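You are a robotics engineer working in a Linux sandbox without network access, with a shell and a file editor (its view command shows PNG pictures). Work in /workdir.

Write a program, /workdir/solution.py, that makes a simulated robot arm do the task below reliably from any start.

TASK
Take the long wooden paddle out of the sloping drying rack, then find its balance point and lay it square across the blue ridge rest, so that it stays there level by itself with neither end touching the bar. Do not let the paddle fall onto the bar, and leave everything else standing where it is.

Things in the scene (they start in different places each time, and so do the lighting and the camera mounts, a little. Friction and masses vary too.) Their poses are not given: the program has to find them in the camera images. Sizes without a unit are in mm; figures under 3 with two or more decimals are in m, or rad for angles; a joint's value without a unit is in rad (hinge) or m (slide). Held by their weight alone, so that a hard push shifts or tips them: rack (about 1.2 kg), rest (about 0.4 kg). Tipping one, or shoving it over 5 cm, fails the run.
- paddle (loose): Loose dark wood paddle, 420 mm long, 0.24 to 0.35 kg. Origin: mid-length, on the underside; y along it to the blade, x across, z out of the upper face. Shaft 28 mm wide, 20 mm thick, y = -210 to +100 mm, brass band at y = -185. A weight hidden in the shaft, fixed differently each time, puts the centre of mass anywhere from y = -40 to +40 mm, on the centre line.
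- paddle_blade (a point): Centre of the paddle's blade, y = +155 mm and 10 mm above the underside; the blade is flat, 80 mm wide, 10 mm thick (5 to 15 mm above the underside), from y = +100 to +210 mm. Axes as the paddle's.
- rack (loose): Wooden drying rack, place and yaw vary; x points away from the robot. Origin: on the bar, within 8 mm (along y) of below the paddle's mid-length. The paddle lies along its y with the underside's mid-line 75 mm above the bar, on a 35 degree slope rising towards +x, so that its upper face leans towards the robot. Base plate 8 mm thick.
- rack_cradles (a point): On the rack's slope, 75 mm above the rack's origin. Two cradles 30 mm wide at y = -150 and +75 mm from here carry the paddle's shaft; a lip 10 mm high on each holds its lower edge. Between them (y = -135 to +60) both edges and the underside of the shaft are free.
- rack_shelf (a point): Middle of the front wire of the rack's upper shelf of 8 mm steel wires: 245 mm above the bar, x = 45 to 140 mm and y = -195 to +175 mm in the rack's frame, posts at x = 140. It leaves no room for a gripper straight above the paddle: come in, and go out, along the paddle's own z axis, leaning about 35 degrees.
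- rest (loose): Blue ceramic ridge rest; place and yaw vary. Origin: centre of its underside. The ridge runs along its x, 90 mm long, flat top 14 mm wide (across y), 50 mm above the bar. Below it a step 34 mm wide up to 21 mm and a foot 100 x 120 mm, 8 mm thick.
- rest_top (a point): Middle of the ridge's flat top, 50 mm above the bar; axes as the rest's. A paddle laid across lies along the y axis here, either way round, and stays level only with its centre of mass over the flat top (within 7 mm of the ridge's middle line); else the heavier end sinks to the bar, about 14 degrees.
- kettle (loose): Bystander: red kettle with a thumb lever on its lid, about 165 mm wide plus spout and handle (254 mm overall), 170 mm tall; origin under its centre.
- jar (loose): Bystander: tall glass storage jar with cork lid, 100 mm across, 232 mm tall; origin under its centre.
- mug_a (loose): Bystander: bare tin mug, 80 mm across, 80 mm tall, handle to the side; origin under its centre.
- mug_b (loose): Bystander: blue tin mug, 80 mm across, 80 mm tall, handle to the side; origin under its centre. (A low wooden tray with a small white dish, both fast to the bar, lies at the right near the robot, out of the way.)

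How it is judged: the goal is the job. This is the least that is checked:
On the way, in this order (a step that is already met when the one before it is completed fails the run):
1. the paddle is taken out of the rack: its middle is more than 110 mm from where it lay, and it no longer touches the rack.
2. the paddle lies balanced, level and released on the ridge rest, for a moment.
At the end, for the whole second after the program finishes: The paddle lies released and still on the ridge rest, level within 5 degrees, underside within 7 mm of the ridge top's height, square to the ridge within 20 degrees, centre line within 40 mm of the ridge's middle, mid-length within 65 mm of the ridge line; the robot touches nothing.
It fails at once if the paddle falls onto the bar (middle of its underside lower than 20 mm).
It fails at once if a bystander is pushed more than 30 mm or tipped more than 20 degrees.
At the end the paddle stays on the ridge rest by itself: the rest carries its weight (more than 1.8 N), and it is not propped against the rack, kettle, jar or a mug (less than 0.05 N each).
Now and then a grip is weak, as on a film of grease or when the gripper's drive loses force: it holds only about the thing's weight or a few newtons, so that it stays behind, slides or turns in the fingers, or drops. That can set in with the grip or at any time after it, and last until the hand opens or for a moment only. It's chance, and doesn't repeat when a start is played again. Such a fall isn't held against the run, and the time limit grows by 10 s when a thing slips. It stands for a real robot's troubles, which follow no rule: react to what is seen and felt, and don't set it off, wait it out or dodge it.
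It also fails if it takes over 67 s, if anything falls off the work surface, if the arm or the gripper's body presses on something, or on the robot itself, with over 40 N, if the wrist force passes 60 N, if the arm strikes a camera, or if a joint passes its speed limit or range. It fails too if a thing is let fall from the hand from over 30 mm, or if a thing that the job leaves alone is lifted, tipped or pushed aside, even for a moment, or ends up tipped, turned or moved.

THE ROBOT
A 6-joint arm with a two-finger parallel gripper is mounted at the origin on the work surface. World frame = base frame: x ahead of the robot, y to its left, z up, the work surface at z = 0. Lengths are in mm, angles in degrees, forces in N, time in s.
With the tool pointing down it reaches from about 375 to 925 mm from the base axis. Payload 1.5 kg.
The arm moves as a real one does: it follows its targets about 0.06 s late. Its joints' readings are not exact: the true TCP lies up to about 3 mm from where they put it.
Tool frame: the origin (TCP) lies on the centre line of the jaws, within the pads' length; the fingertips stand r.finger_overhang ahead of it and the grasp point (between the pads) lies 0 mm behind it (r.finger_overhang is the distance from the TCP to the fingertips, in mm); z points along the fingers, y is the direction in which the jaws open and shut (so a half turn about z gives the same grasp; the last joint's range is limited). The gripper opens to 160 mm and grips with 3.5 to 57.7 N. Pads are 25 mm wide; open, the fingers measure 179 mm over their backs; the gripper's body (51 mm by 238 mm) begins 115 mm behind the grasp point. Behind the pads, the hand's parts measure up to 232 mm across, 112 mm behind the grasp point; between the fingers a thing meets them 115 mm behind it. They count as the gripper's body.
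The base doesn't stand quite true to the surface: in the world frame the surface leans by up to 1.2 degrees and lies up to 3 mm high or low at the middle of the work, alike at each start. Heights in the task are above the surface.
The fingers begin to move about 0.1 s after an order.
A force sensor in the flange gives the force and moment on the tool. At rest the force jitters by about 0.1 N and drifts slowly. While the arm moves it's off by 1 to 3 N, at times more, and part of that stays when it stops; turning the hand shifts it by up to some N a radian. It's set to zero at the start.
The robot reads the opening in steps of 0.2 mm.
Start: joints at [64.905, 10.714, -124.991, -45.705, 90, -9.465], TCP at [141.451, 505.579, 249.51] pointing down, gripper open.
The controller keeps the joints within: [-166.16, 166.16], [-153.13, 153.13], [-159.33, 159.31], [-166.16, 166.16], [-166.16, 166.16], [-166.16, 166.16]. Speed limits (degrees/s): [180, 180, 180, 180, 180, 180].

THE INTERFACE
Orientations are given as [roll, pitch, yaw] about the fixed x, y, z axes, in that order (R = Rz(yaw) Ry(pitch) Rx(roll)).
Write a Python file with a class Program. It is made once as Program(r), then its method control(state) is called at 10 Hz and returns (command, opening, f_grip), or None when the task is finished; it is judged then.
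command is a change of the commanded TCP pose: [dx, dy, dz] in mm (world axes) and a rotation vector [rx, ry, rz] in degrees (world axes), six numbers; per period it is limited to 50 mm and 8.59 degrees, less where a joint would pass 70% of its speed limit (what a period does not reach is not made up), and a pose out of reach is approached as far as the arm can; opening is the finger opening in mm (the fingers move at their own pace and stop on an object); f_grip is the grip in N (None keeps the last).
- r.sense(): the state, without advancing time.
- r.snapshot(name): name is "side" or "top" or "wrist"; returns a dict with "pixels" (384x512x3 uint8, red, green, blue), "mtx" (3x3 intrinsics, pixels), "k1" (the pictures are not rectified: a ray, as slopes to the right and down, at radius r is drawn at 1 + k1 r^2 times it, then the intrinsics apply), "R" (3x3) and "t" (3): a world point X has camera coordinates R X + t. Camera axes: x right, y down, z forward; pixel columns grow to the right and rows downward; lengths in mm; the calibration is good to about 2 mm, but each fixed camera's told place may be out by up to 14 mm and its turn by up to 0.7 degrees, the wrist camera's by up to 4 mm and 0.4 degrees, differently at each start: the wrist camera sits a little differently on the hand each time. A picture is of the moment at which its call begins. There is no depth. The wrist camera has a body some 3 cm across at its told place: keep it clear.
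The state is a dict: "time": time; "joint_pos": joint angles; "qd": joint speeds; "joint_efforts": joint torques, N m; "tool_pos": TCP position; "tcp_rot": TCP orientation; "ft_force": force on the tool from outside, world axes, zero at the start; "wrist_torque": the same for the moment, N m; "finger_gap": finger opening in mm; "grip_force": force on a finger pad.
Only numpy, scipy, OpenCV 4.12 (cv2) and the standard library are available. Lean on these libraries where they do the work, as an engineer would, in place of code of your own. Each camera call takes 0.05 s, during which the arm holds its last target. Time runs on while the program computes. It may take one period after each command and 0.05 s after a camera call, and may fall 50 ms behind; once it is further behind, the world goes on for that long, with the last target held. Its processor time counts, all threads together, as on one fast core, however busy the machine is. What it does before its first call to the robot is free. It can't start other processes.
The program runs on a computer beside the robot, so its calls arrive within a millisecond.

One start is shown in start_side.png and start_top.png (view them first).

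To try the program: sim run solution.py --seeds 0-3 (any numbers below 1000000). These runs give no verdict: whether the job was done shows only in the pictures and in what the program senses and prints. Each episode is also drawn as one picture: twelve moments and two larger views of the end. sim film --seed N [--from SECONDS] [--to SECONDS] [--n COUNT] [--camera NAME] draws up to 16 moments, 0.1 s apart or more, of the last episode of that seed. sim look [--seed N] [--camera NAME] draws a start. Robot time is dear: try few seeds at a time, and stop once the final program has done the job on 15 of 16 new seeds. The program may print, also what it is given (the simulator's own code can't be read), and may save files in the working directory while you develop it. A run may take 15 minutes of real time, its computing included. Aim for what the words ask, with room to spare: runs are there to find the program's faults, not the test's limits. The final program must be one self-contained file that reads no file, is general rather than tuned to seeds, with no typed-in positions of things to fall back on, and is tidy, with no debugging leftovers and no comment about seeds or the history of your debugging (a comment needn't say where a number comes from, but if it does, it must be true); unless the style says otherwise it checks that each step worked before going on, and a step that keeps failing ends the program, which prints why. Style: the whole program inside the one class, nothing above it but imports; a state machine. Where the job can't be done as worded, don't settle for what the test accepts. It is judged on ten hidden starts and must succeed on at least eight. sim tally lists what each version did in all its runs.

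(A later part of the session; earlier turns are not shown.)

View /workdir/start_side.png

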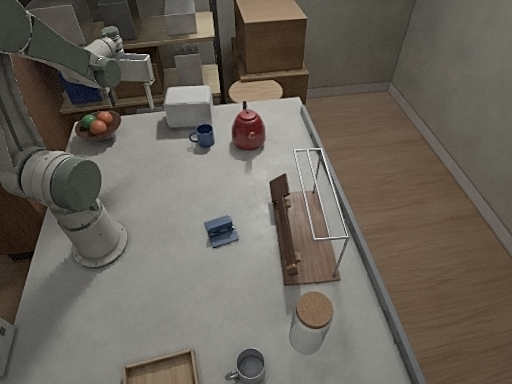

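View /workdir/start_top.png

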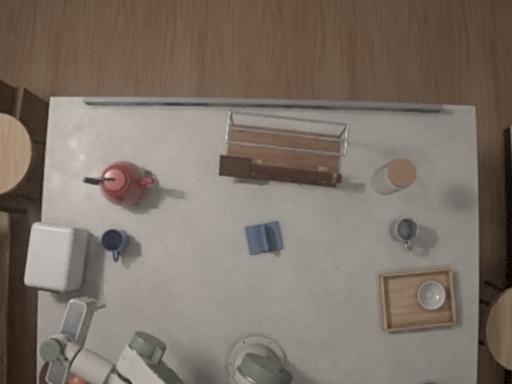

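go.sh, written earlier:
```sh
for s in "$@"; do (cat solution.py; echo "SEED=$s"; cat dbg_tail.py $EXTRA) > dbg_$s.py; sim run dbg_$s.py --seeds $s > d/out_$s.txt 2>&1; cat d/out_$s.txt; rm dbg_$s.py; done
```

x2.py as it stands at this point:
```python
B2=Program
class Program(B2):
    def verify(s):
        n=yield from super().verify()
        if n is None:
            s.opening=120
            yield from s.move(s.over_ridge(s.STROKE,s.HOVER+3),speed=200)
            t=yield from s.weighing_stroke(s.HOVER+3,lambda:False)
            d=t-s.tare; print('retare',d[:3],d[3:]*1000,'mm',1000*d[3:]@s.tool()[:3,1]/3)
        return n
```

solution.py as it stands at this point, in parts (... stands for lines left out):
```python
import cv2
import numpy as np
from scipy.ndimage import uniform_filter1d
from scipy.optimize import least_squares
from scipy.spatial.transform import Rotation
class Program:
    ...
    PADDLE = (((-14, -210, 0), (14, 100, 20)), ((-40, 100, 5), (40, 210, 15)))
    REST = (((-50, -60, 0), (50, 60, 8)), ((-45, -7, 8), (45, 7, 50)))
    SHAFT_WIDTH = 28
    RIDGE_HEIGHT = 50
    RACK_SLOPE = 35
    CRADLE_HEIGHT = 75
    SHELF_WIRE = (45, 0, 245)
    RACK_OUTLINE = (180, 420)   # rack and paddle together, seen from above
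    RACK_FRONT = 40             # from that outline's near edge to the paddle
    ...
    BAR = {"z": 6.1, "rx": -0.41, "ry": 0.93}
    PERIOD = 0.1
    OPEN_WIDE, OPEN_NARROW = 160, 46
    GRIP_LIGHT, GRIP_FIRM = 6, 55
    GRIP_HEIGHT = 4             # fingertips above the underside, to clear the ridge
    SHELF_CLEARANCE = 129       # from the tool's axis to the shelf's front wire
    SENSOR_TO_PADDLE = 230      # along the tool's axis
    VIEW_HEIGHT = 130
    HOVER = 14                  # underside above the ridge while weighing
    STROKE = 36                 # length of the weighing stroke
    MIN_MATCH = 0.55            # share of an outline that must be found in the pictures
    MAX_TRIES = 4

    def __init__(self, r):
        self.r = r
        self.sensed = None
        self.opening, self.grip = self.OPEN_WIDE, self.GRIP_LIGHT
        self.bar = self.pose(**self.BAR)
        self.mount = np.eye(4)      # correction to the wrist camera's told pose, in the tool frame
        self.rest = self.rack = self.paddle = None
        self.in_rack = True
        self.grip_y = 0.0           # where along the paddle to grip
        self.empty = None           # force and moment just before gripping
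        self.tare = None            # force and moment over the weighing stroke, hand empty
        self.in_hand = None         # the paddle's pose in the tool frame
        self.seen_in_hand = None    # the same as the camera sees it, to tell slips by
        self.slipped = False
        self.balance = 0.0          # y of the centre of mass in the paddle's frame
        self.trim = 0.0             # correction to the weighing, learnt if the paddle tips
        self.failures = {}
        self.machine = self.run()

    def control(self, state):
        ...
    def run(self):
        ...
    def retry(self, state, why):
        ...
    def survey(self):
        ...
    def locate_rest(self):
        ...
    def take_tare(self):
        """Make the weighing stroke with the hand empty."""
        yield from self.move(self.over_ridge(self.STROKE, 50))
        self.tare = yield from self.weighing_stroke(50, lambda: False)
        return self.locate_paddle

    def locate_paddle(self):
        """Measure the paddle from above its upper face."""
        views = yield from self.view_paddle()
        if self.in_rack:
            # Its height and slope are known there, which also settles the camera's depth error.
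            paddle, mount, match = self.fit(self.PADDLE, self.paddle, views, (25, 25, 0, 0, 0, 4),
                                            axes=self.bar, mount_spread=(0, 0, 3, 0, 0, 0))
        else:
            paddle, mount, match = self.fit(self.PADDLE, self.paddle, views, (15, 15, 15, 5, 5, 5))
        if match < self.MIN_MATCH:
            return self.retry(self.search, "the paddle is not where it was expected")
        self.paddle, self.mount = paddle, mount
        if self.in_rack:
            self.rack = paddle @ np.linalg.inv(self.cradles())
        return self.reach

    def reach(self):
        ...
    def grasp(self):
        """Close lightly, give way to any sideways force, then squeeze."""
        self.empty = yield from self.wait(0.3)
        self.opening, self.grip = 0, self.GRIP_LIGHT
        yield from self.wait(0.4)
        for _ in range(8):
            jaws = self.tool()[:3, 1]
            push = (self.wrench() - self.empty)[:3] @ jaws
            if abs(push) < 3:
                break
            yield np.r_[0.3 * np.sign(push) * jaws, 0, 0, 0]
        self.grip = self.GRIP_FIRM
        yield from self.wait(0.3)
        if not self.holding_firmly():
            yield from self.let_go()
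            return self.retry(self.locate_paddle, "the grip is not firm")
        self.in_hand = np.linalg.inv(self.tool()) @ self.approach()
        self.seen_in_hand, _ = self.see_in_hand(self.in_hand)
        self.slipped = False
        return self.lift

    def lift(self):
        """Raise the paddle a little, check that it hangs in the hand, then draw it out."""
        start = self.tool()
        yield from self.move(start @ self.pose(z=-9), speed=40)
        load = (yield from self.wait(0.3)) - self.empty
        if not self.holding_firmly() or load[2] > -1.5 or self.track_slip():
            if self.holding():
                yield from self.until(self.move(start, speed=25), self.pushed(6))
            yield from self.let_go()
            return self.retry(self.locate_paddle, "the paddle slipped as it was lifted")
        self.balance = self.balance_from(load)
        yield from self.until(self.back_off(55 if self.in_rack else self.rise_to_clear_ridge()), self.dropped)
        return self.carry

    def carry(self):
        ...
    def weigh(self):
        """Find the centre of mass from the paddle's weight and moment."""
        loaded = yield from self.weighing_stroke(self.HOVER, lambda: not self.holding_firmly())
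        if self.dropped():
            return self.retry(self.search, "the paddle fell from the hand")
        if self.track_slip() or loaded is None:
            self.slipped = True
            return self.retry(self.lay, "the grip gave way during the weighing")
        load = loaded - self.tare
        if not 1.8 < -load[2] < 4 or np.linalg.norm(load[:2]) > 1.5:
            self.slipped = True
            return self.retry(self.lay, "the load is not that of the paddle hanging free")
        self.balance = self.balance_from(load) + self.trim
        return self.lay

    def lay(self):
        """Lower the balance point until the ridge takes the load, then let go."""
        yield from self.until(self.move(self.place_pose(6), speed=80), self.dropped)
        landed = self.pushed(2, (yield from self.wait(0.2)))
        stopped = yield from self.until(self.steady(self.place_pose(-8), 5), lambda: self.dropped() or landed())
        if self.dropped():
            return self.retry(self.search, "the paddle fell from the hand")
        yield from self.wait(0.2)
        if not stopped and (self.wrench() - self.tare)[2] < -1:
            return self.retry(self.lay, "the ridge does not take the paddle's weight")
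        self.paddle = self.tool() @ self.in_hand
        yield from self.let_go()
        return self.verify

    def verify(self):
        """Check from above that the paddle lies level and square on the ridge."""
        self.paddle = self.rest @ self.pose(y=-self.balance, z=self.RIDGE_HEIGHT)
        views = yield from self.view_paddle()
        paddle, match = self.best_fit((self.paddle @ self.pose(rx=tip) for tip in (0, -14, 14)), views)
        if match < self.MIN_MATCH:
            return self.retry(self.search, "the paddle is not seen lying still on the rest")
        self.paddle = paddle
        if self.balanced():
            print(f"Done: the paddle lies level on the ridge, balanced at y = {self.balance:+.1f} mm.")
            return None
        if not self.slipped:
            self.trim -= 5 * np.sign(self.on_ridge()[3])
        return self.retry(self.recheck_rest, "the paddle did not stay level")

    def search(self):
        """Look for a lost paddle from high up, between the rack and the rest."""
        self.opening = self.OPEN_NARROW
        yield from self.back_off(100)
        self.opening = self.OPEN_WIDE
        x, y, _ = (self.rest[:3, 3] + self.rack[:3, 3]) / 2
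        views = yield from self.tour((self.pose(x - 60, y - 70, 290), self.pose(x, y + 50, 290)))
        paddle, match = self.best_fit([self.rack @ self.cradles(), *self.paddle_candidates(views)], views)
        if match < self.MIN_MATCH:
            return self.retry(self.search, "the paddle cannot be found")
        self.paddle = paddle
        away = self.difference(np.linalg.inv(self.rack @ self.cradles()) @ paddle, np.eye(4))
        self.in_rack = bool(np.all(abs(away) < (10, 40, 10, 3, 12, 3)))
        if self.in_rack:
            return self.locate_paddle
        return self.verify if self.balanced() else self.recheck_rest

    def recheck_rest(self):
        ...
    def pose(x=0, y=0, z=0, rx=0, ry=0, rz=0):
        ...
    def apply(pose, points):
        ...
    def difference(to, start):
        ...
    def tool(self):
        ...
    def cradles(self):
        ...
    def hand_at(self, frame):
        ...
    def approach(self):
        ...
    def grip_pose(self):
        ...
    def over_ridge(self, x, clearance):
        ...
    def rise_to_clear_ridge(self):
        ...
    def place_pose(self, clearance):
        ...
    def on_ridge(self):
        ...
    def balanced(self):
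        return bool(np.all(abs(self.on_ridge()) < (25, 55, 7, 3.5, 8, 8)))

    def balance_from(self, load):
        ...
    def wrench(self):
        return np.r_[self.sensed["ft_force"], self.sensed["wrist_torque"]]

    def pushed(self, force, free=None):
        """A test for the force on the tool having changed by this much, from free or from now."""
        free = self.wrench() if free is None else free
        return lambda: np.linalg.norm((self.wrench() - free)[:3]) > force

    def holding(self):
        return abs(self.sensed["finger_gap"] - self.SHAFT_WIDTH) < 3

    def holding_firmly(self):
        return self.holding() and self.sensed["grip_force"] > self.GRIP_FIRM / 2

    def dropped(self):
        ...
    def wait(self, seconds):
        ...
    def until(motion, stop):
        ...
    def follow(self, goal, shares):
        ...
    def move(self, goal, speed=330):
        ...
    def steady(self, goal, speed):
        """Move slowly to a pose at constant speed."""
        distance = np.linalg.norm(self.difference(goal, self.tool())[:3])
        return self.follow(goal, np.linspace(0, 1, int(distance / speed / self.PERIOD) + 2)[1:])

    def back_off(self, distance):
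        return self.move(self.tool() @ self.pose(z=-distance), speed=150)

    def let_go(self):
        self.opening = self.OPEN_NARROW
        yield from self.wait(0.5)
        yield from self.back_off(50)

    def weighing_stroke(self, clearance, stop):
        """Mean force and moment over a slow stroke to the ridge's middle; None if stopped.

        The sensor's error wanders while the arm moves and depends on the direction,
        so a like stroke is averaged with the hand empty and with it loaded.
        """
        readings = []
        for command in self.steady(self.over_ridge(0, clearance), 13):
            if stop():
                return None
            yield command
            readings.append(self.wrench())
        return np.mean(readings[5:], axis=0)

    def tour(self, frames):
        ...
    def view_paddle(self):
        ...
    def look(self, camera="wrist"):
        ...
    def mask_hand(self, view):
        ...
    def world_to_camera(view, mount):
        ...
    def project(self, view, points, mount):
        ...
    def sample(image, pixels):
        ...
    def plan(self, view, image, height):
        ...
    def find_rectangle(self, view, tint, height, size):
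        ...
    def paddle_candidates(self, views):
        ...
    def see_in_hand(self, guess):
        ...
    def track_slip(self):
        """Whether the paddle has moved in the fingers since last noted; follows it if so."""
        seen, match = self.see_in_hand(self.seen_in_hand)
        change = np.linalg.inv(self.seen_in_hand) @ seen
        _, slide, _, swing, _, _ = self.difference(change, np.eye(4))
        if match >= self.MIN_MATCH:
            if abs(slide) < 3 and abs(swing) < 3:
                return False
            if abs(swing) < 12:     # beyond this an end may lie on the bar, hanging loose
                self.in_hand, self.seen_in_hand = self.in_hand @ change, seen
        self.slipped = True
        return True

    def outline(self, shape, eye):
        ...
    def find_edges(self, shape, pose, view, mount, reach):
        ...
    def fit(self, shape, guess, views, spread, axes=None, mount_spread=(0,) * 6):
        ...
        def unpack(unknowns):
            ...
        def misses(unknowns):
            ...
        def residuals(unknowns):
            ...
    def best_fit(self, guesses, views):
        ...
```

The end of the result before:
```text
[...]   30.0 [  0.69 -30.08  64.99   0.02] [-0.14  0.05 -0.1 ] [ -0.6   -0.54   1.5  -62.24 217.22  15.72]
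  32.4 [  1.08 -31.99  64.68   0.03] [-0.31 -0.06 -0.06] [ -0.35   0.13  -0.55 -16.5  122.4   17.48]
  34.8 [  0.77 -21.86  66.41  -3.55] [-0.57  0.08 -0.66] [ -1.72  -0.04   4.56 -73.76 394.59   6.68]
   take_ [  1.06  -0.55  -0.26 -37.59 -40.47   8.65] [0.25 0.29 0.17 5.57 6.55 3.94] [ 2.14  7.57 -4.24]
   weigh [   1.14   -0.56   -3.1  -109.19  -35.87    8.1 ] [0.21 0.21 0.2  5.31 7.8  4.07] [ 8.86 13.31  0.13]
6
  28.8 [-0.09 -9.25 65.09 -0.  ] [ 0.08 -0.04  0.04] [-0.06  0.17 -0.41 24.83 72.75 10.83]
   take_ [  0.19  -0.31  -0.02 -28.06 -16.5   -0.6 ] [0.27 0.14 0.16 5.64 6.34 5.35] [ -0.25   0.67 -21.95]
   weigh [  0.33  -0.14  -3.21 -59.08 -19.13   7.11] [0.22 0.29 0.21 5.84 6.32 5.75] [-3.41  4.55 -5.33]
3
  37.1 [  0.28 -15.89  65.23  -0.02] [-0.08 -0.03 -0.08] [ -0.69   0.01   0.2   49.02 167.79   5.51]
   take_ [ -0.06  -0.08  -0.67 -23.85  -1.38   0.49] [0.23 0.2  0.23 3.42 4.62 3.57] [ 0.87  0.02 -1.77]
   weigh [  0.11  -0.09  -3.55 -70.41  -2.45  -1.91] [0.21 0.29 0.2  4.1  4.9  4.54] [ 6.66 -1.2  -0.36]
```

```bash
cd /workdir; cat > t11.py <<'E'
import pickle,numpy as np,itertools
np.set_printoptions(precision=1,suppress=True,linewidth=190)
for s in (2,3,4,5,6,7):
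    log,F=pickle.load(open(f'd/r_{s}.pkl','rb')); S=[]
    for t,g in itertools.groupby(log,lambda l:l['tag']):
        if t.endswith('stroke'): S.append(np.array([np.r_[l['ft_force'],1000*l['wrist_torque']] for l in g][5:]))
    A=np.vstack([a-a.mean(0) for a in S]); f,T=A[:,:3],A[:,3:]
    M=np.linalg.lstsq(f,T,rcond=None)[0].T
    J=np.cross(np.eye(3)[:,None],f).reshape(3,-1).T; rho=np.linalg.lstsq(J,T.ravel(),rcond=None)[0]
    print(s,M.tolist().__repr__()[:0],*M,'rho',rho,T.std(0),(T-np.cross(rho,f)).std(0),'acf',[round(float((f[k:]*f[:-k]).mean()/f.var()),2) for k in (1,2,3,5)])
    if len(S)>2: d=S[2].mean(0)-S[0].mean(0); print('   retare',d[3:],d[3:]-1.25*np.cross(rho,d[:3]))
E
python3 t11.py
```

```text
2  [-0.4 -0.6 -1.6] [ 0.4  0.2 -7.1] [-0.9  6.8 -0.2] rho [ 6.9 -0.8  0.5] [3.7 5.2 4.2] [3.7 4.8 3.9] acf [0.3, 0.1, 0.01, 0.11]
3  [ 2.2  0.9 -0.7] [-8.7 -1.2 -3.2] [-3.3  0.  -0.5] rho [ 1.5  1.9 -5.3] [3.7 4.7 3.8] [3.8 4.3 3.8] acf [0.1, 0.01, -0.05, -0.01]
   retare [ 1.6  0.2 -0.6] [ 0.8  0.7 -0.6]
4  [ 5.5  9.8 -2.3] [-10.6   6.1  -4.4] [ 5.2 -3.5  1.3] rho [-0.1 -4.1 -9.6] [5.5 7.2 4. ] [4.7 6.9 3.9] acf [0.11, 0.03, -0.09, -0.04]
5  [ 4.9 21.3 -0.9] [-26.6 -12.5  20.8] [ 8.5 -7.9 -1.3] rho [-12.6  -6.1 -25.2] [ 8.6 11.5  6. ] [7.2 8.6 5.5] acf [0.23, -0.09, -0.05, -0.23]
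6  [-3.   3.6 -8.7] [-12.   -3.8  -3.2] [ 8.7  5.2 -1.5] rho [ 4.4 -9.1 -8.3] [5.9 5.9 5.3] [5.8 5.2 4.8] acf [0.19, -0.12, -0.14, 0.02]
   retare [8.7 1.9 5.9] [4.1 1.1 4.3]
7  [-2.8  7.4  7.7] [-8.7 -1.1  2.6] [-5.  -3.9  0.2] rho [-3.4  6.7 -7.8] [5.3 5.7 4.6] [4.7 5.3 4.4] acf [0.3, 0.01, -0.13, 0.08]
```

```bash
cd /workdir; python3 - <<'E'
s=open('solution.py').read()
def rep(a,b):
    global s
    assert s.count(a)==1,a
    s=s.replace(a,b)
rep('''        """Make the weighing stroke with the hand empty."""
        yield from self.move(self.over_ridge(self.STROKE, 50))
        self.tare = yield from self.weighing_stroke(50, lambda: False)
        return self.locate_paddle
''','''        """Make the weighing stroke with the hand empty; higher up if the paddle may be in the way."""
        clearance = self.HOVER if self.in_rack else 50
        self.opening = self.OPEN_NARROW
        yield from self.move(self.over_ridge(self.STROKE, clearance))
        self.tare = yield from self.weighing_stroke(clearance, lambda: False)
        return self.reach if self.located else self.locate_paddle
''')
rep('''        self.in_rack = True
''','''        self.in_rack = True
        self.located = False        # whether the paddle's pose comes from close views
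''')
rep("# force and moment over the weighing stroke, hand empty","# sensor readings over the weighing stroke, hand empty")
rep('''        self.paddle, self.mount = paddle, mount
''','''        self.paddle, self.mount, self.located = paddle, mount, True
''')
rep('''        self.paddle = paddle
        if self.balanced():''','''        self.paddle, self.located = paddle, True
        if self.balanced():''')
rep('''        self.paddle = paddle
        away''','''        self.paddle, self.located = paddle, False
        away''')
rep('''        if not self.holding_firmly():
            yield from self.let_go()
            return self.retry(self.locate_paddle, "the grip is not firm")
        self.in_hand = np.linalg.inv(self.tool()) @ self.approach()
        self.seen_in_hand, _ = self.see_in_hand(self.in_hand)
        self.slipped = False
        return self.lift
''','''        self.in_hand = np.linalg.inv(self.tool()) @ self.approach()
        self.seen_in_hand, _ = self.see_in_hand(self.in_hand)
        self.slipped = False
        if not self.holding_firmly():
            return self.retry(self.reopen, "the grip is not firm")
        return self.lift

    def reopen(self):
        """Open the hand; grip afresh if the paddle lies as before, or else back off and look."""
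        self.opening = self.OPEN_NARROW
        yield from self.wait(0.6)
        if not self.track_slip():
            return self.grasp
        yield from self.back_off(50)
        return self.locate_paddle
''')
rep('''        yield from self.move(start @ self.pose(z=-9), speed=40)
''','''        yield from self.move(start @ self.pose(y=1.5, z=-9), speed=40)     # a little off the cradles' lips
''')
rep('''            yield from self.let_go()
            return self.retry(self.locate_paddle, "the paddle slipped''','''            return self.retry(self.reopen, "the paddle slipped''')
rep('''        load = loaded - self.tare
''','''        load = self.net_load(loaded)
''')
a=s.index('    def lay('); b=s.index('    def verify(')
s=s[:a]+'''    def lay(self):
        """Lower the balance point until the ridge takes the load."""
        bumped = self.pushed(6)
        yield from self.until(self.move(self.place_pose(6), speed=70), lambda: self.dropped() or bumped())
        for command in self.steady(self.place_pose(-8), 3):
            if self.dropped() or self.carried() < 0.7:
                break
            yield command
        yield from self.wait(0.2)
        if self.dropped():
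            return self.retry(self.search, "the paddle fell from the hand")
        if self.carried() > 1.5:
            return self.retry(self.lay, "the ridge does not take the paddle's weight")
        return self.release

    def release(self):
        """Ease the grip off, so that the paddle is not flicked, then open and leave."""
        for self.grip in (25, 12, 6, 3.5):
            yield from self.wait(0.1)
        self.opening = self.OPEN_NARROW
        yield from self.wait(0.3)
        self.grip = self.GRIP_FIRM
        yield from self.wait(0.3)
        if self.sensed["finger_gap"] < self.OPEN_NARROW - 6:
            return self.retry(self.release, "the fingers do not open")
        yield from self.back_off(50)
        return self.verify

'''+s[b:]
a=s.index('    def let_go('); b=s.index('    def weighing_stroke(')
s=s[:a]+s[b:]
rep('''    def holding(self):''','''    def carried(self):
        """The weight on the upright hand."""
        return self.tare[:, 2].mean() - self.wrench()[2]

    def holding(self):''')
rep('Mean force and moment over a slow','Force and moment readings over a slow')
rep('self.over_ridge(0, clearance), 13)','self.over_ridge(0, clearance), 8)')
rep('STROKE = 36 ','STROKE = 28 ')
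rep('''        return np.mean(readings[5:], axis=0)
''','''        return np.array(readings[5:])

    def net_load(self, loaded):
        """The paddle's force and moment on the sensor, from the loaded and the empty stroke.

        The sensor's error is partly a stray force on a lever, which the scatter of
        the readings reveals. A hanging paddle exerts no level force, so any that is
        read is stray, and its moment is taken off.
        """
        load = loaded.mean(axis=0) - self.tare.mean(axis=0)
        scatter = np.vstack([loaded - loaded.mean(axis=0), self.tare - self.tare.mean(axis=0)])
        moments_per_lever = np.cross(np.eye(3)[:, None], scatter[:, :3]).reshape(3, -1).T
        lever = np.linalg.lstsq(moments_per_lever, scatter[:, 3:].ravel(), rcond=None)[0]
        up = self.bar[:3, 2]
        load[3:] -= np.cross(lever, load[:3] - (load[:3] @ up) * up)
        return load
''')
rep('self.trim -= 5 *','self.trim -= 3 *')
rep('(25, 55, 7, 3.5, 8, 8)','(25, 55, 10, 4, 8, 8)')
rep('abs(slide) < 3 and abs(swing) < 3:','abs(slide) < 3 and abs(swing) < 4:')
open('solution.py','w').write(s)
x=open('x2.py').read().replace("d=t-s.tare;","d=s.net_load(t); print('raw',1000*(t.mean(0)-s.tare.mean(0))[3:]);")
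open('x2.py','w').write(x)
E
EXTRA=x2.py bash go.sh 5 8 9 10 11 12 13 14 | grep -E "seed .*ran|peaks|load|s:|Done|Giv|ret|raw|rror"
```

```text
seed 5: ran (43.05 s, 0.15 s of it while the program computed)
  peaks (forces smoothed over 0.04 s; joint_speed as a share of its limit): {'wrist_N': 4.44, 'joint_speed': 0.58}
       load [ 0.53 -0.23 -3.09] [108.75 339.51   6.37] -> -28.6
       load [ 0.02 -0.14 -2.66] [87.17 -4.73 -0.95] -> -32.7
    Done: the paddle lies level on the ridge, balanced at y = -32.7 mm.
    raw [-7.63  9.45 -0.68]
    retare [-0.06 -0.11  0.19] [-4.9   7.89 -1.66] mm -1.7115933519762656
seed 5 drawn, picture: /workdir/pics/film_23_5.png
seed 8: ran (43.07 s, 0.17 s of it while the program computed)
  peaks (forces smoothed over 0.04 s; joint_speed as a share of its limit): {'wrist_N': 4.86, 'joint_speed': 0.57}
       load [ 0.17 -0.12 -3.61] [ 39.14 434.97  -0.02] -> -21.6
       load [-0.02  0.04 -3.  ] [ 66.13 -13.47  -2.42] -> -22.4
    Done: the paddle lies level on the ridge, balanced at y = -22.4 mm.
    raw [ 0.06 -0.35 -0.32]
    retare [-0.   -0.03  0.01] [ 0.19 -0.36 -0.45] mm 0.08628274950145641
seed 8 drawn, picture: /workdir/pics/film_24_8.png
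seed 9: ran (43.52 s, 0.12 s of it while the program computed)
  peaks (forces smoothed over 0.04 s; joint_speed as a share of its limit): {'wrist_N': 4.43, 'joint_speed': 0.43}
       load [ 0.06  0.3  -3.26] [ 61.63 368.34  -2.32] -> -28.9
       load [-0.07  0.09 -2.65] [ 87.97 -29.5   -3.17] -> -35.1
    Done: the paddle lies level on the ridge, balanced at y = -35.1 mm.
    raw [ 1.07 -2.72 -2.93]
    retare [-0.05  0.15 -0.09] [ 1.37 -2.63 -1.88] mm 0.6966597893894256
seed 9 drawn, picture: /workdir/pics/film_25_9.png
seed 10: ran (43.06 s, 0.16 s of it while the program computed)
  peaks (forces smoothed over 0.04 s; joint_speed as a share of its limit): {'wrist_N': 4.58, 'joint_speed': 0.43}
       load [ 0.34 -0.17 -3.26] [ 68.13 399.9    2.35] -> -8.8
       load [ 0.02 -0.12 -2.89] [19.65  2.78  0.15] -> -6.5
    Done: the paddle lies level on the ridge, balanced at y = -6.5 mm.
    raw [ 3.29 -0.6  -2.08]
    retare [-0.07 -0.11 -0.07] [ 2.07  0.15 -0.33] mm 0.694640094628053
seed 10 drawn, picture: /workdir/pics/film_26_10.png
seed 11: ran (42.65 s, 0.15 s of it while the program computed)
  peaks (forces smoothed over 0.04 s; joint_speed as a share of its limit): {'wrist_N': 4.89, 'joint_speed': 0.7}
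       load [ 0.32  0.01 -3.36] [-33.19 435.6   -6.98] -> 27.2
       load [-0.24 -0.09 -3.05] [-90.82  -9.8    2.16] -> 30.0
    Done: the paddle lies level on the ridge, balanced at y = +30.0 mm.
    raw [-0.52 -0.09  2.44]
    retare [-0.15  0.12  0.09] [-0.27  0.24  1.56] mm -0.09131803890730143
seed 11 drawn, picture: /workdir/pics/film_27_11.png
seed 12: ran (43.78 s, 0.17 s of it while the program computed)
  peaks (forces smoothed over 0.04 s; joint_speed as a share of its limit): {'wrist_N': 4.43, 'joint_speed': 0.7}
       load [-0.04 -0.49 -3.19] [-35.38 364.4   14.54] -> 21.3
       load [-0.03  0.06 -2.6 ] [-74.76  16.58  -1.97] -> 29.5
    Done: the paddle lies level on the ridge, balanced at y = +29.5 mm.
    raw [-0.9  -2.64 -0.27]
    retare [-0.11 -0.02  0.06] [-1.24 -0.54 -1.36] mm -0.3530013977320016
seed 12 drawn, picture: /workdir/pics/film_28_12.png
seed 13: ran (43.28 s, 0.17 s of it while the program computed)
  peaks (forces smoothed over 0.04 s; joint_speed as a share of its limit): {'wrist_N': 4.4, 'joint_speed': 0.58}
       load [ 0.2  -0.18 -2.86] [-39.55 367.69  14.93] -> 22.3
       load [-0.02  0.01 -2.58] [-75.16  16.85   0.53] -> 29.9
    Done: the paddle lies level on the ridge, balanced at y = +29.9 mm.
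    raw [ 2.39 -2.04  1.98]
    retare [ 0.02 -0.01 -0.09] [ 2.43 -1.96  1.67] mm 0.9358502563771062
seed 13 drawn, picture: /workdir/pics/film_29_13.png
seed 14: ran (42.93 s, 0.13 s of it while the program computed)
  peaks (forces smoothed over 0.04 s; joint_speed as a share of its limit): {'wrist_N': 4.84, 'joint_speed': 0.43}
       load [ 0.22  0.23 -3.35] [-44.19 419.95  -0.15] -> -1.3
       load [-0.   -0.07 -3.11] [ 6.23 -2.54  1.53] -> -2.0
    Done: the paddle lies level on the ridge, balanced at y = -2.0 mm.
    raw [0.93 1.29 3.3 ]
    retare [ 0.11 -0.1  -0.03] [0.49 0.78 2.28] mm 0.17510801783832428
seed 14 drawn, picture: /workdir/pics/film_30_14.png
```

```bash
cd /workdir; cat > x4.py <<'E'
B2=Program
# seed: (state, delay, kind)
FAULT={8:('carry',0.7,'drop'),9:('weigh',1.0,'drop'),10:('lift',1.5,'drop'),11:('carry',0.2,'grease'),12:('weigh',1,'weak'),13:('lift',0,'grease'),14:('carry',0.3,'drop'),5:('lay',1,'grease')}[SEED]
class Program(B2):
    t0=None; over=False
    def control(s,st):
        on=s.t0 is not None and st['time']>=s.t0+FAULT[1] and not s.over
        if on and FAULT[2]=='grease' and st['grip_force']>0.5: st=dict(st,grip_force=55)
        o=super().control(st)
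        if o is None: return o
        if s.t0 is None and s.prev==[FAULT[0]]: s.t0=st['time']
        if on:
            if o[1]>0: s.over=True
            elif FAULT[2]=='drop':
                s.over=st['time']>s.t0+FAULT[1]+.15
                return o[0],31,o[2]
            else: return o[0],0,3.5
        return o
E
EXTRA=x4.py bash go.sh 8 9 10 11 12 13 | awk '/^seed/{p=0;print} /peaks/{print} /\] lift/{p=1} p'
```

```text
seed 8: ran (65.38 s, 0.62 s of it while the program computed)
  peaks (forces smoothed over 0.04 s; joint_speed as a share of its limit): {'wrist_N': 18.05, 'joint_speed': 0.57}
    [20.4] lift gap 27.7 g 55 bal 0.0
       paddle d [-0.2   0.33 -0.   -0.36  0.   -0.15] vs rest [178.7  159.35  83.25   4.38 -34.92  15.04] 0.65
       load [ 0.17 -0.12 -3.61] [ 39.14 434.97  -0.02] -> -21.6
    [22.4] carry gap 27.7 g 55 bal -21.6
    23.6 s: the paddle fell from the hand; going to 'search'.
    [23.6] search gap 18.5 g 0 bal -21.6
       paddle d [-47.58  -3.11 -54.     2.82  -3.14  -1.57] vs rest [176.02 154.33   3.47   8.45 -37.43  14.51] 0.42
       paddle d [-2.49  5.75  2.33  0.26  1.18  1.37] vs rest [61.22 54.75  2.33  0.11  1.2  15.91] 0.97
       paddle d [ -2.42   5.67 -46.97   0.27   1.03   1.35] vs rest [61.31 54.68  3.03  0.14  1.06 15.89] 0.97
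       paddle d [ -2.44  15.53 -38.99  13.93   0.85   1.48] vs rest [61.29 54.65  3.41 -0.2   1.01 15.9 ] 0.97
       paddle d [ -2.4   -4.76 -42.15 -13.44   1.01   1.23] vs rest [61.35 54.6   2.95  0.44  0.91 15.88] 0.97
       paddle d [-10.96   5.38 -17.7    1.33  22.09   1.1 ] vs rest [63.1  54.85  4.19  2.   -7.75 15.91] 0.97
       paddle d [  6.91   5.23 -20.81   0.48 -18.2    1.55] vs rest [59.49 53.76  3.52 -0.64 11.85 15.85] 0.96
    [27.4] recheck_rest gap 159.9 g 0 bal -21.6
       rest [442.04 -55.2   -0.68  -0.49   0.89 -10.3 ] mount [-2.08 -0.82  1.11 -0.06 -0.01 -0.  ] 0.97
    [29.2] take_tare gap 159.9 g 0 bal -21.6
    [33.9] locate_paddle gap 46.0 g 0 bal -21.6
       paddle d [-2.79  0.79 -4.3  -0.63  7.66  0.19] vs rest [69.67 56.51 -0.44  0.29 -0.23 15.9 ] 0.98
    [37.2] reach gap 159.9 g 0 bal -21.6
    40.4 s: something is in the fingers' way; going to 'locate_paddle'.
    [40.4] locate_paddle gap 46.0 g 0 bal -21.6
       paddle d [-0.24 -0.11  0.86 -0.26  0.85 -0.14] vs rest [69.46 56.33  0.42 -0.09  0.58 15.76] 0.95
    [43.9] reach gap 159.9 g 0 bal -21.6
    [46.5] grasp gap 46.0 g 0 bal -21.6
       paddle d [-0.37  0.01 -0.   -0.66  0.   -0.11] vs rest [69.1  56.24  0.42 -0.74  0.49 15.65] 0.98
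    [47.5] lift gap 27.7 g 55 bal -21.6
       paddle d [-0.14  0.02  0.    0.11  0.   -0.08] vs rest [70.46 56.69  9.06 -0.65  0.53 15.58] 0.98
       load [-0.35 -0.17 -3.15] [165.88   0.42  -1.1 ] -> -22.2
    [49.7] carry gap 27.7 g 55 bal -22.2
       paddle d [-0.17  0.06 -0.    0.04  0.   -0.09] vs rest [ 28.47 -27.94  64.13  -0.52  -0.08   0.01] 1.0
    [50.8] weigh gap 27.7 g 55 bal -22.2
       paddle d [-0.05  0.12  0.   -0.05 -0.   -0.04] vs rest [  0.1  -29.77  63.95  -0.7   -0.01  -0.15] 0.95
       load [ 0.1   0.14 -3.04] [156.55 -30.08   0.51] -> -22.6
    [54.5] lay gap 27.7 g 55 bal -22.6
    [58.4] release gap 27.7 g 55 bal -22.6
    [60.3] verify gap 46.0 g 0 bal -22.6
       paddle d [ 0.81  0.28 -0.02 -0.09 -0.83 -0.12] vs rest [ 0.81 22.85 49.98 -0.09 -0.83 -0.12] 0.93
       paddle d [ 0.79 -0.02  1.05 13.41  0.63  0.05] vs rest [ 0.79 22.81 51.02 -0.59  0.63 -0.03] 0.93
       paddle d [  0.73   0.18  -0.54 -13.92  -0.91  -0.04] vs rest [ 0.73 22.88 49.52  0.08 -0.9  -0.15] 0.93
    Done: the paddle lies level on the ridge, balanced at y = -22.6 mm.
    [63.9] gap 159.9 g 0 bal -22.6
seed 8 drawn, picture: /workdir/pics/film_31_8.png
seed 9: ran (56.13 s, 0.33 s of it while the program computed)
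  peaks (forces smoothed over 0.04 s; joint_speed as a share of its limit): {'wrist_N': 11.92, 'joint_speed': 0.43}
    [20.6] lift gap 27.7 g 55 bal 0.0
       paddle d [-0.01 -0.03 -0.   -0.06 -0.    0.01] vs rest [233.41  35.4   83.32   6.37 -34.68  21.09] 0.91
       load [ 0.06  0.3  -3.26] [ 61.63 368.34  -2.32] -> -28.9
    [22.6] carry gap 27.7 g 55 bal -28.9
       paddle d [ 0.04 -0.21  0.    0.84  0.    0.  ] vs rest [28.69  0.18 63.2   0.56 -0.04  0.02] 1.0
    [24.4] weigh gap 27.7 g 55 bal -28.9
       paddle d [-0.22 -1.37  0.   -3.47  0.    0.3 ] vs rest [20.37 -0.89 64.14 -3.74 -0.19  0.3 ] 0.89
    25.6 s: the grip gave way during the weighing; going to 'lay'.
    [25.6] lay gap 30.5 g 0 bal -28.9
    [26.1] release gap 27.0 g 55 bal -28.9
    [27.9] verify gap 46.0 g 0 bal -28.9
       paddle d [ 15.93 -30.99   1.58  12.97  -0.26   0.21] vs rest [15.93 -2.05 51.58 12.97 -0.26  0.21] 0.9
       paddle d [ 16.01 -30.97  -5.34  26.59  -0.12   0.27] vs rest [16.01 -2.4  52.31 12.59 -0.08  0.28] 0.9
       paddle d [ 15.89 -29.65   8.66  -0.83  -0.37   0.22] vs rest [15.89 -1.92 51.23 13.17 -0.4   0.18] 0.91
    31.4 s: the paddle did not stay level; going to 'recheck_rest'.
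    [31.4] recheck_rest gap 159.9 g 0 bal -28.9
       rest [449.39   4.01  -1.22  -0.53   0.87 -15.57] mount [-0.36  1.66  1.48 -0.05  0.05 -0.  ] 0.8
    [32.7] take_tare gap 159.9 g 0 bal -28.9
    [37.2] reach gap 46.0 g 0 bal -28.9
    [39.3] grasp gap 46.0 g 0 bal -28.9
       paddle d [ 0.28  0.48  0.    0.32 -0.   -0.  ] vs rest [17.44 -7.48 51.34 13.49 -0.53 -0.96] 1.0
    [40.3] lift gap 27.7 g 55 bal -28.9
       paddle d [0.14 0.01 0.   0.15 0.   0.08] vs rest [19.04 -9.8  59.68 13.66 -0.51 -0.91] 1.0
       load [ 0.1  -0.31 -2.82] [-50.91  18.65   5.14] -> -34.1
    [42.1] carry gap 27.7 g 55 bal -34.1
       paddle d [ 0.15 -0.05 -0.    0.39  0.    0.07] vs rest [27.74 -0.09 63.87  0.73  0.03 -0.05] 1.0
    [42.8] weigh gap 27.7 g 55 bal -34.1
       paddle d [ 0.1  -0.01 -0.    0.11  0.    0.1 ] vs rest [ 0.67  0.56 63.85  0.47  0.02  0.09] 1.0
       load [ 0.07 -0.15 -2.64] [ 85.57 -26.93   0.56] -> -34.1
    [46.4] lay gap 27.7 g 55 bal -34.1
    [49.3] release gap 27.7 g 55 bal -34.1
    [51.1] verify gap 46.0 g 0 bal -34.1
       paddle d [ 0.84 -0.89  2.81 -0.66  0.33 -0.09] vs rest [ 0.84 33.16 52.81 -0.66  0.33 -0.09] 0.93
       paddle d [ 0.93 -1.69  3.04 13.11  0.45  0.  ] vs rest [ 0.93 33.15 53.36 -0.89  0.45 -0.05] 0.93
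       paddle d [  0.78  -0.27   2.69 -14.56   0.39  -0.16] vs rest [ 0.78 33.14 52.55 -0.56  0.41 -0.11] 0.93
    Done: the paddle lies level on the ridge, balanced at y = -34.1 mm.
    [54.6] gap 159.9 g 0 bal -34.1
seed 9 drawn, picture: /workdir/pics/film_32_9.png
seed 10: ran (57.35 s, 0.65 s of it while the program computed)
  peaks (forces smoothed over 0.04 s; joint_speed as a share of its limit): {'wrist_N': 4.69, 'joint_speed': 0.71}
    [20.4] lift gap 27.7 g 55 bal 0.0
       paddle d [ 0.02  0.01  0.   -0.03 -0.    0.03] vs rest [ 208.   -142.87   83.46   -2.01  -35.05   -7.9 ] 0.89
       load [ 0.34 -0.17 -3.26] [ 68.13 399.9    2.35] -> -8.8
    22.4 s: the paddle fell from the hand; going to 'search'.
    [22.4] search gap 18.5 g 0 bal -8.8
       paddle d [ 5.2   0.16  0.91  0.48 -0.83  2.15] vs rest [ 215.34 -144.51   78.73   -2.83  -35.73   -5.96] 0.01
       paddle d [ 0.26  0.65  1.23  0.03  1.42 -0.22] vs rest [  93.38 -131.47    1.23    0.02    1.42    0.88] 0.96
       paddle d [  0.22   0.58 -48.03  -0.15   1.57  -0.26] vs rest [  93.34 -131.54    1.97   -0.17    1.57    0.83] 0.96
       paddle d [  0.14  10.75 -40.86  13.45   1.72  -0.05] vs rest [  93.26 -131.57    2.76   -0.57    1.69    0.84] 0.97
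       paddle d [  0.21  -9.91 -42.26 -13.67   1.59  -0.42] vs rest [  93.33 -131.51    1.6     0.31    1.63    0.88] 0.96
       paddle d [ -8.54   0.62 -19.68   0.08  19.67  -0.18] vs rest [  95.56 -131.45    3.69    0.23  -10.33    0.95] 0.96
       paddle d [ 11.16   0.76 -21.07   1.2  -21.89   0.18] vs rest [  92.25 -131.38    1.17    1.12    8.12    0.96] 0.96
    [26.1] recheck_rest gap 159.9 g 0 bal -8.8
       rest [472.34  73.13  -2.09  -0.39   0.94   2.35] mount [-2.96 -2.78  4.84  0.09 -0.03 -0.  ] 0.95
    [27.9] take_tare gap 159.9 g 0 bal -8.8
    [32.5] locate_paddle gap 46.0 g 0 bal -8.8
       paddle d [ 0.58  0.34 -3.    0.83 -1.55 -0.04] vs rest [  94.89 -130.27   -0.27    0.28    0.15    1.34] 0.97
    [36.3] reach gap 159.9 g 0 bal -8.8
    [38.9] grasp gap 46.0 g 0 bal -8.8
       paddle d [-0.03  0.35  0.    0.34  0.    0.07] vs rest [  94.86 -129.92   -0.27    0.62    0.15    1.42] 0.93
    [39.9] lift gap 27.7 g 55 bal -8.8
       paddle d [ 0.04  0.07 -0.   -0.11 -0.    0.04] vs rest [  96.21 -129.38    8.28    0.51    0.2     1.49] 0.98
       load [-0.15 -0.2  -2.8 ] [16.06 -1.93 -0.3 ] -> -6.8
    [42.1] carry gap 27.7 g 55 bal -6.8
       paddle d [-0.15  0.55  0.   -0.72  0.   -0.03] vs rest [28.32 -0.66 63.7  -0.42  0.01 -0.05] 0.98
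    [43.6] weigh gap 27.7 g 55 bal -6.8
       paddle d [-0.14  0.57  0.   -0.77 -0.   -0.02] vs rest [ 0.31  0.77 63.81 -0.42  0.01  0.03] 1.0
       load [ 0.01 -0.1  -2.78] [16.85 -2.67 -0.04] -> -6.1
    [47.3] lay gap 27.7 g 55 bal -6.1
    [50.5] release gap 27.7 g 55 bal -6.1
    [52.3] verify gap 46.0 g 0 bal -6.1
       paddle d [ 0.68 -0.65  2.82 -0.93  1.91 -0.08] vs rest [ 0.68  5.42 52.82 -0.93  1.91 -0.08] 0.84
       paddle d [ 0.81 -1.57  3.59 12.64  2.19  0.26] vs rest [ 0.81  5.42 53.87 -1.35  2.2  -0.01] 0.83
       paddle d [  1.22   0.07   2.93 -14.69  -0.51   0.03] vs rest [ 1.22  5.43 52.86 -0.69 -0.51 -0.04] 0.84
    Done: the paddle lies level on the ridge, balanced at y = -6.1 mm.
    [55.8] gap 159.9 g 0 bal -6.1
seed 10 drawn, picture: /workdir/pics/film_33_10.png
seed 11: stopped at 77.00 s: out of time (77.0 s, 0.3 s of it while the program computed)
  peaks (forces smoothed over 0.04 s; joint_speed as a share of its limit): {'wrist_N': 4.89, 'joint_speed': 0.7}
    [20.2] lift gap 27.7 g 55 bal 0.0
       paddle d [-0.04  0.19  0.   -0.66  0.   -0.04] vs rest [191.37   7.49  83.01  -3.81 -34.93 -12.86] 0.89
       load [ 0.32  0.01 -3.36] [-33.19 435.6   -6.98] -> 27.2
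    [22.2] carry gap 27.7 g 55 bal 27.2
       paddle d [ -0.17  -2.03   0.   -20.64  -0.    -0.25] vs rest [ 28.3   -1.62  63.56 -19.62  -0.14  -0.09] 0.88
    [23.6] weigh gap 28.0 g 55 bal 27.2
       paddle d [ -0.14  -2.16   0.   -20.52  -0.    -0.26] vs rest [ -0.05  -1.36  63.85 -19.46  -0.06  -0.07] 0.82
    27.4 s: the grip gave way during the weighing; going to 'lay'.
    [27.4] lay gap 28.0 g 55 bal 27.2
    [28.6] release gap 28.0 g 55 bal 27.2
    [30.4] verify gap 46.0 g 0 bal 27.2
       paddle d [ -2.1   29.85  -1.27 -11.79   3.88  -0.8 ] vs rest [ -2.1    2.62  48.73 -11.79   3.88  -0.8 ] 0.63
       paddle d [-1.84 29.19  6.62  1.89  3.48 -0.29] vs rest [ -1.84   2.69  49.36 -12.11   3.42  -0.72] 0.61
       paddle d [ -0.47  29.87  -8.3  -25.79  -1.71   0.16] vs rest [ -0.47   3.76  49.17 -11.79  -1.7   -0.05] 0.63
    34.0 s: the paddle did not stay level; going to 'recheck_rest'.
    [34.0] recheck_rest gap 159.9 g 0 bal 27.2
       rest [458.26 -36.9   -1.07  -0.36   0.95   5.7 ] mount [-3.69  1.91  4.09 -0.15 -0.04 -0.  ] 0.81
    [35.1] take_tare gap 159.9 g 0 bal 27.2
    [39.6] reach gap 46.0 g 0 bal 27.2
    [41.7] grasp gap 46.0 g 0 bal 27.2
       paddle d [-0.39 -0.01  0.   -0.07 -0.    0.06] vs rest [ -0.79  13.62  49.16 -11.86  -1.71   0.16] 0.68
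    [42.7] lift gap 27.7 g 55 bal 27.2
       paddle d [ 0.01  0.01  0.   -0.59 -0.   -0.02] vs rest [  0.35  15.89  57.52 -12.41  -1.68   0.17] 0.68
       load [-0.06 -0.66 -3.39] [-49.02  14.13   4.44] -> 42.0
    [44.5] carry gap 27.7 g 55 bal 42.0
       paddle d [-0.15 -0.   -0.   -0.21  0.   -0.06] vs rest [26.6   1.03 63.81 -0.23  0.01  0.1 ] 0.66
    [45.3] weigh gap 27.7 g 55 bal 42.0
       paddle d [-0.25  0.01 -0.   -0.31  0.   -0.07] vs rest [-0.26 -0.03 63.77 -0.39  0.02 -0.02] 0.66
       load [-0.05 -0.09 -3.04] [-200.61  -24.03    2.33] -> 42.0
    [48.9] lay gap 27.7 g 55 bal 42.0
    [52.1] release gap 27.7 g 55 bal 42.0
    [53.9] verify gap 46.0 g 0 bal 42.0
       paddle d [ -1.75  30.53   4.15 -12.73   6.12  -0.97] vs rest [ -1.75 -11.47  54.15 -12.73   6.12  -0.97] 0.62
       paddle d [-1.51 28.61 10.85  1.14  4.89 -0.25] vs rest [ -1.51 -11.62  53.61 -12.85   4.83  -0.85] 0.56
       paddle d [ -1.87  30.45  -3.26 -26.52   6.35  -1.81] vs rest [ -1.87 -11.66  54.2  -12.53   6.48  -1.02] 0.62
    57.4 s: the paddle did not stay level; going to 'recheck_rest'.
    [57.4] recheck_rest gap 159.9 g 0 bal 42.0
       rest [458.3  -36.88  -1.08  -0.36   0.95   5.91] mount [-3.69  1.91  4.09 -0.15 -0.04 -0.  ] 0.81
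    [58.4] take_tare gap 159.9 g 0 bal 42.0
    [63.0] reach gap 46.0 g 0 bal 42.0
    [65.0] grasp gap 46.0 g 0 bal 42.0
       paddle d [-0.57 -0.06  0.    0.62 -0.    0.02] vs rest [ -2.52 -11.71  54.28 -11.9    6.5   -1.23] 0.66
    [66.0] lift gap 27.7 g 55 bal 42.0
       paddle d [-0.07  0.03  0.   -2.3  -0.   -0.14] vs rest [  0.04  -9.44  62.47 -14.19   6.52  -1.22] 0.68
       load [ 0.21 -0.38 -2.17] [ 117.97 -144.66  -36.81] -> 1.6
    [67.7] carry gap 27.7 g 55 bal 1.6
       paddle d [ -0.01  -0.25   0.   -11.68  -0.    -0.1 ] vs rest [ 27.58  -0.94  64.92 -11.17  -0.07  -0.07] 0.65
    [68.3] weigh gap 27.7 g 55 bal 1.6
       paddle d [-0.15 -0.    0.   -0.39 -0.   -0.05] vs rest [ -0.28  -0.62  63.86 -11.51   0.02  -0.14] 0.65
       load [-0.05 -0.31 -3.01] [-233.65  -22.71    4.63] -> 42.0
    [72.0] lay gap 27.7 g 55 bal 45.0
    [75.2] release gap 27.7 g 55 bal 45.0
    [77.0] verify gap 46.0 g 0 bal 45.0
seed 11 drawn, picture: /workdir/pics/film_34_11.png
seed 12: ran (57.04 s, 0.34 s of it while the program computed)
  peaks (forces smoothed over 0.04 s; joint_speed as a share of its limit): {'wrist_N': 4.43, 'joint_speed': 0.7}
    [20.8] lift gap 27.7 g 55 bal 0.0
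       paddle d [-0.02 -0.03  0.   -0.24  0.    0.05] vs rest [139.67 206.52  83.32   2.66 -34.98   7.96] 0.91
       load [-0.04 -0.49 -3.19] [-35.38 364.4   14.54] -> 21.3
    [22.8] carry gap 27.7 g 55 bal 21.3
       paddle d [ 0.02  0.03 -0.   -0.06  0.   -0.04] vs rest [28.93  2.42 63.63  0.38 -0.08  0.03] 1.0
    [24.8] weigh gap 27.7 g 55 bal 21.3
       paddle d [ 0.06 -0.8   0.   -4.25  0.   -0.12] vs rest [20.93  1.34 63.75 -3.79 -0.08 -0.08] 1.0
    25.9 s: the grip gave way during the weighing; going to 'lay'.
    [25.9] lay gap 28.0 g 3 bal 21.3
    [27.1] release gap 28.0 g 3 bal 21.3
    [28.9] verify gap 46.0 g 0 bal 21.3
       paddle d [ -0.55  33.8   -0.83 -13.85  -1.64  -0.08] vs rest [ -0.55  12.47  49.17 -13.85  -1.64  -0.08] 0.88
       paddle d [-0.8  33.1   7.96 -0.47  0.59 -0.2 ] vs rest [ -0.8   12.71  49.72 -14.47   0.57  -0.28] 0.84
       paddle d [ -0.53  32.57  -9.02 -27.73  -1.85   0.14] vs rest [ -0.53  12.46  49.13 -13.73  -1.84  -0.08] 0.89
    32.5 s: the paddle did not stay level; going to 'recheck_rest'.
    [32.5] recheck_rest gap 159.9 g 0 bal 21.3
       rest [ 464.4  -111.35   -0.64   -0.52    0.88  -13.29] mount [ 0.2  -0.65  0.93  0.08  0.03 -0.  ] 0.82
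    [33.6] take_tare gap 159.9 g 0 bal 21.3
    [38.1] reach gap 46.0 g 0 bal 21.3
    [40.3] grasp gap 46.0 g 0 bal 21.3
       paddle d [ 0.2   1.76 -0.   -0.62  0.   -0.13] vs rest [  2.78  18.74  48.71 -14.35  -1.86  -0.18] 0.93
    [41.3] lift gap 27.7 g 55 bal 21.3
       paddle d [ 0.12 -0.08  0.    0.21  0.   -0.  ] vs rest [  4.05  21.18  57.09 -14.13  -1.84  -0.15] 0.95
       load [-0.17  0.19 -2.68] [ 72.51 -17.16  -3.22] -> 27.4
    [43.1] carry gap 27.7 g 55 bal 27.4
       paddle d [ 0.21 -0.04  0.    0.03 -0.    0.15] vs rest [28.02  2.47 63.68 -0.55  0.03  0.2 ] 1.0
    [43.9] weigh gap 27.7 g 55 bal 27.4
       paddle d [ 0.2   0.01 -0.   -0.24 -0.    0.15] vs rest [ 0.49  1.7  63.68 -0.88  0.05  0.03] 1.0
       load [-0.18  0.04 -2.73] [-78.92   9.88   1.47] -> 29.0
    [47.5] lay gap 27.7 g 55 bal 29.0
    [50.1] release gap 27.7 g 55 bal 29.0
    [52.0] verify gap 46.0 g 0 bal 29.0
       paddle d [-0.55  0.86  1.24 -0.17  3.48 -0.06] vs rest [ -0.55 -28.14  51.24  -0.17   3.48  -0.06] 0.85
       paddle d [-0.4   0.29  2.24 13.53  3.52  0.41] vs rest [ -0.4  -28.17  52.11  -0.47   3.53  -0.03] 0.83
       paddle d [ -0.53   1.07   0.93 -14.08   3.31  -0.47] vs rest [ -0.53 -28.19  51.16  -0.09   3.33  -0.06] 0.84
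    Done: the paddle lies level on the ridge, balanced at y = +29.0 mm.
    [55.5] gap 159.9 g 0 bal 29.0
seed 12 drawn, picture: /workdir/pics/film_35_12.png
seed 13: ran (41.43 s, 0.17 s of it while the program computed)
  peaks (forces smoothed over 0.04 s; joint_speed as a share of its limit): {'wrist_N': 10.35, 'joint_speed': 0.58}
    [20.6] lift gap 27.7 g 55 bal 0.0
       paddle d [-0.27 -1.54  0.   -4.46 -0.    0.4 ] vs rest [178.01 149.3   82.88  -0.26 -35.24   9.45] 0.86
    22.1 s: the paddle slipped as it was lifted; going to 'reopen'.
    [22.1] reopen gap 28.0 g 55 bal 0.0
       paddle d [ 2.02  0.77  0.    2.09  0.   -0.49] vs rest [182.37 151.11  77.75   1.94 -35.03   9.65] 1.0
    [22.6] grasp gap 46.0 g 0 bal 0.0
       paddle d [ 1.01  0.47  0.   -0.12 -0.   -0.13] vs rest [182.9  151.38  75.58   3.08 -34.91   9.86] 0.98
    [24.3] lift gap 27.7 g 55 bal 0.0
       paddle d [ 0.12  0.05  0.   -0.04 -0.    0.05] vs rest [180.03 151.1   85.01   3.06 -35.13   9.88] 0.98
       load [-0.37 -0.27 -2.96] [-38.88 384.06 -12.31] -> 21.6
    [26.3] carry gap 27.7 g 55 bal 21.6
       paddle d [ 0.15  0.08  0.   -0.4  -0.   -0.04] vs rest [28.48  1.49 60.99 -0.49 -0.1  -0.06] 1.0
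    [28.1] weigh gap 27.7 g 55 bal 21.6
       paddle d [ 0.09  0.14 -0.   -0.35 -0.   -0.06] vs rest [ 0.19  0.48 61.34 -0.48 -0.04 -0.19] 1.0
       load [ 0.03 -0.2  -2.74] [-68.38  14.61   4.1 ] -> 25.6
    [31.8] lay gap 27.7 g 55 bal 25.6
    [34.6] release gap 27.7 g 55 bal 25.6
    [36.4] verify gap 46.0 g 0 bal 25.6
       paddle d [ 2.04 -0.15  1.84 -0.32  0.14 -0.24] vs rest [  2.04 -25.75  51.84  -0.32   0.14  -0.24] 0.9
       paddle d [ 2.11 -0.74  2.37 13.41  0.44 -0.14] vs rest [  2.11 -25.74  52.48  -0.59   0.42  -0.2 ] 0.9
       paddle d [  2.02   0.27   1.77 -14.35   0.14  -0.26] vs rest [  2.02 -25.77  51.78  -0.35   0.17  -0.24] 0.89
    Done: the paddle lies level on the ridge, balanced at y = +25.6 mm.
    [39.9] gap 159.9 g 0 bal 25.6
seed 13 drawn, picture: /workdir/pics/film_36_13.png
```

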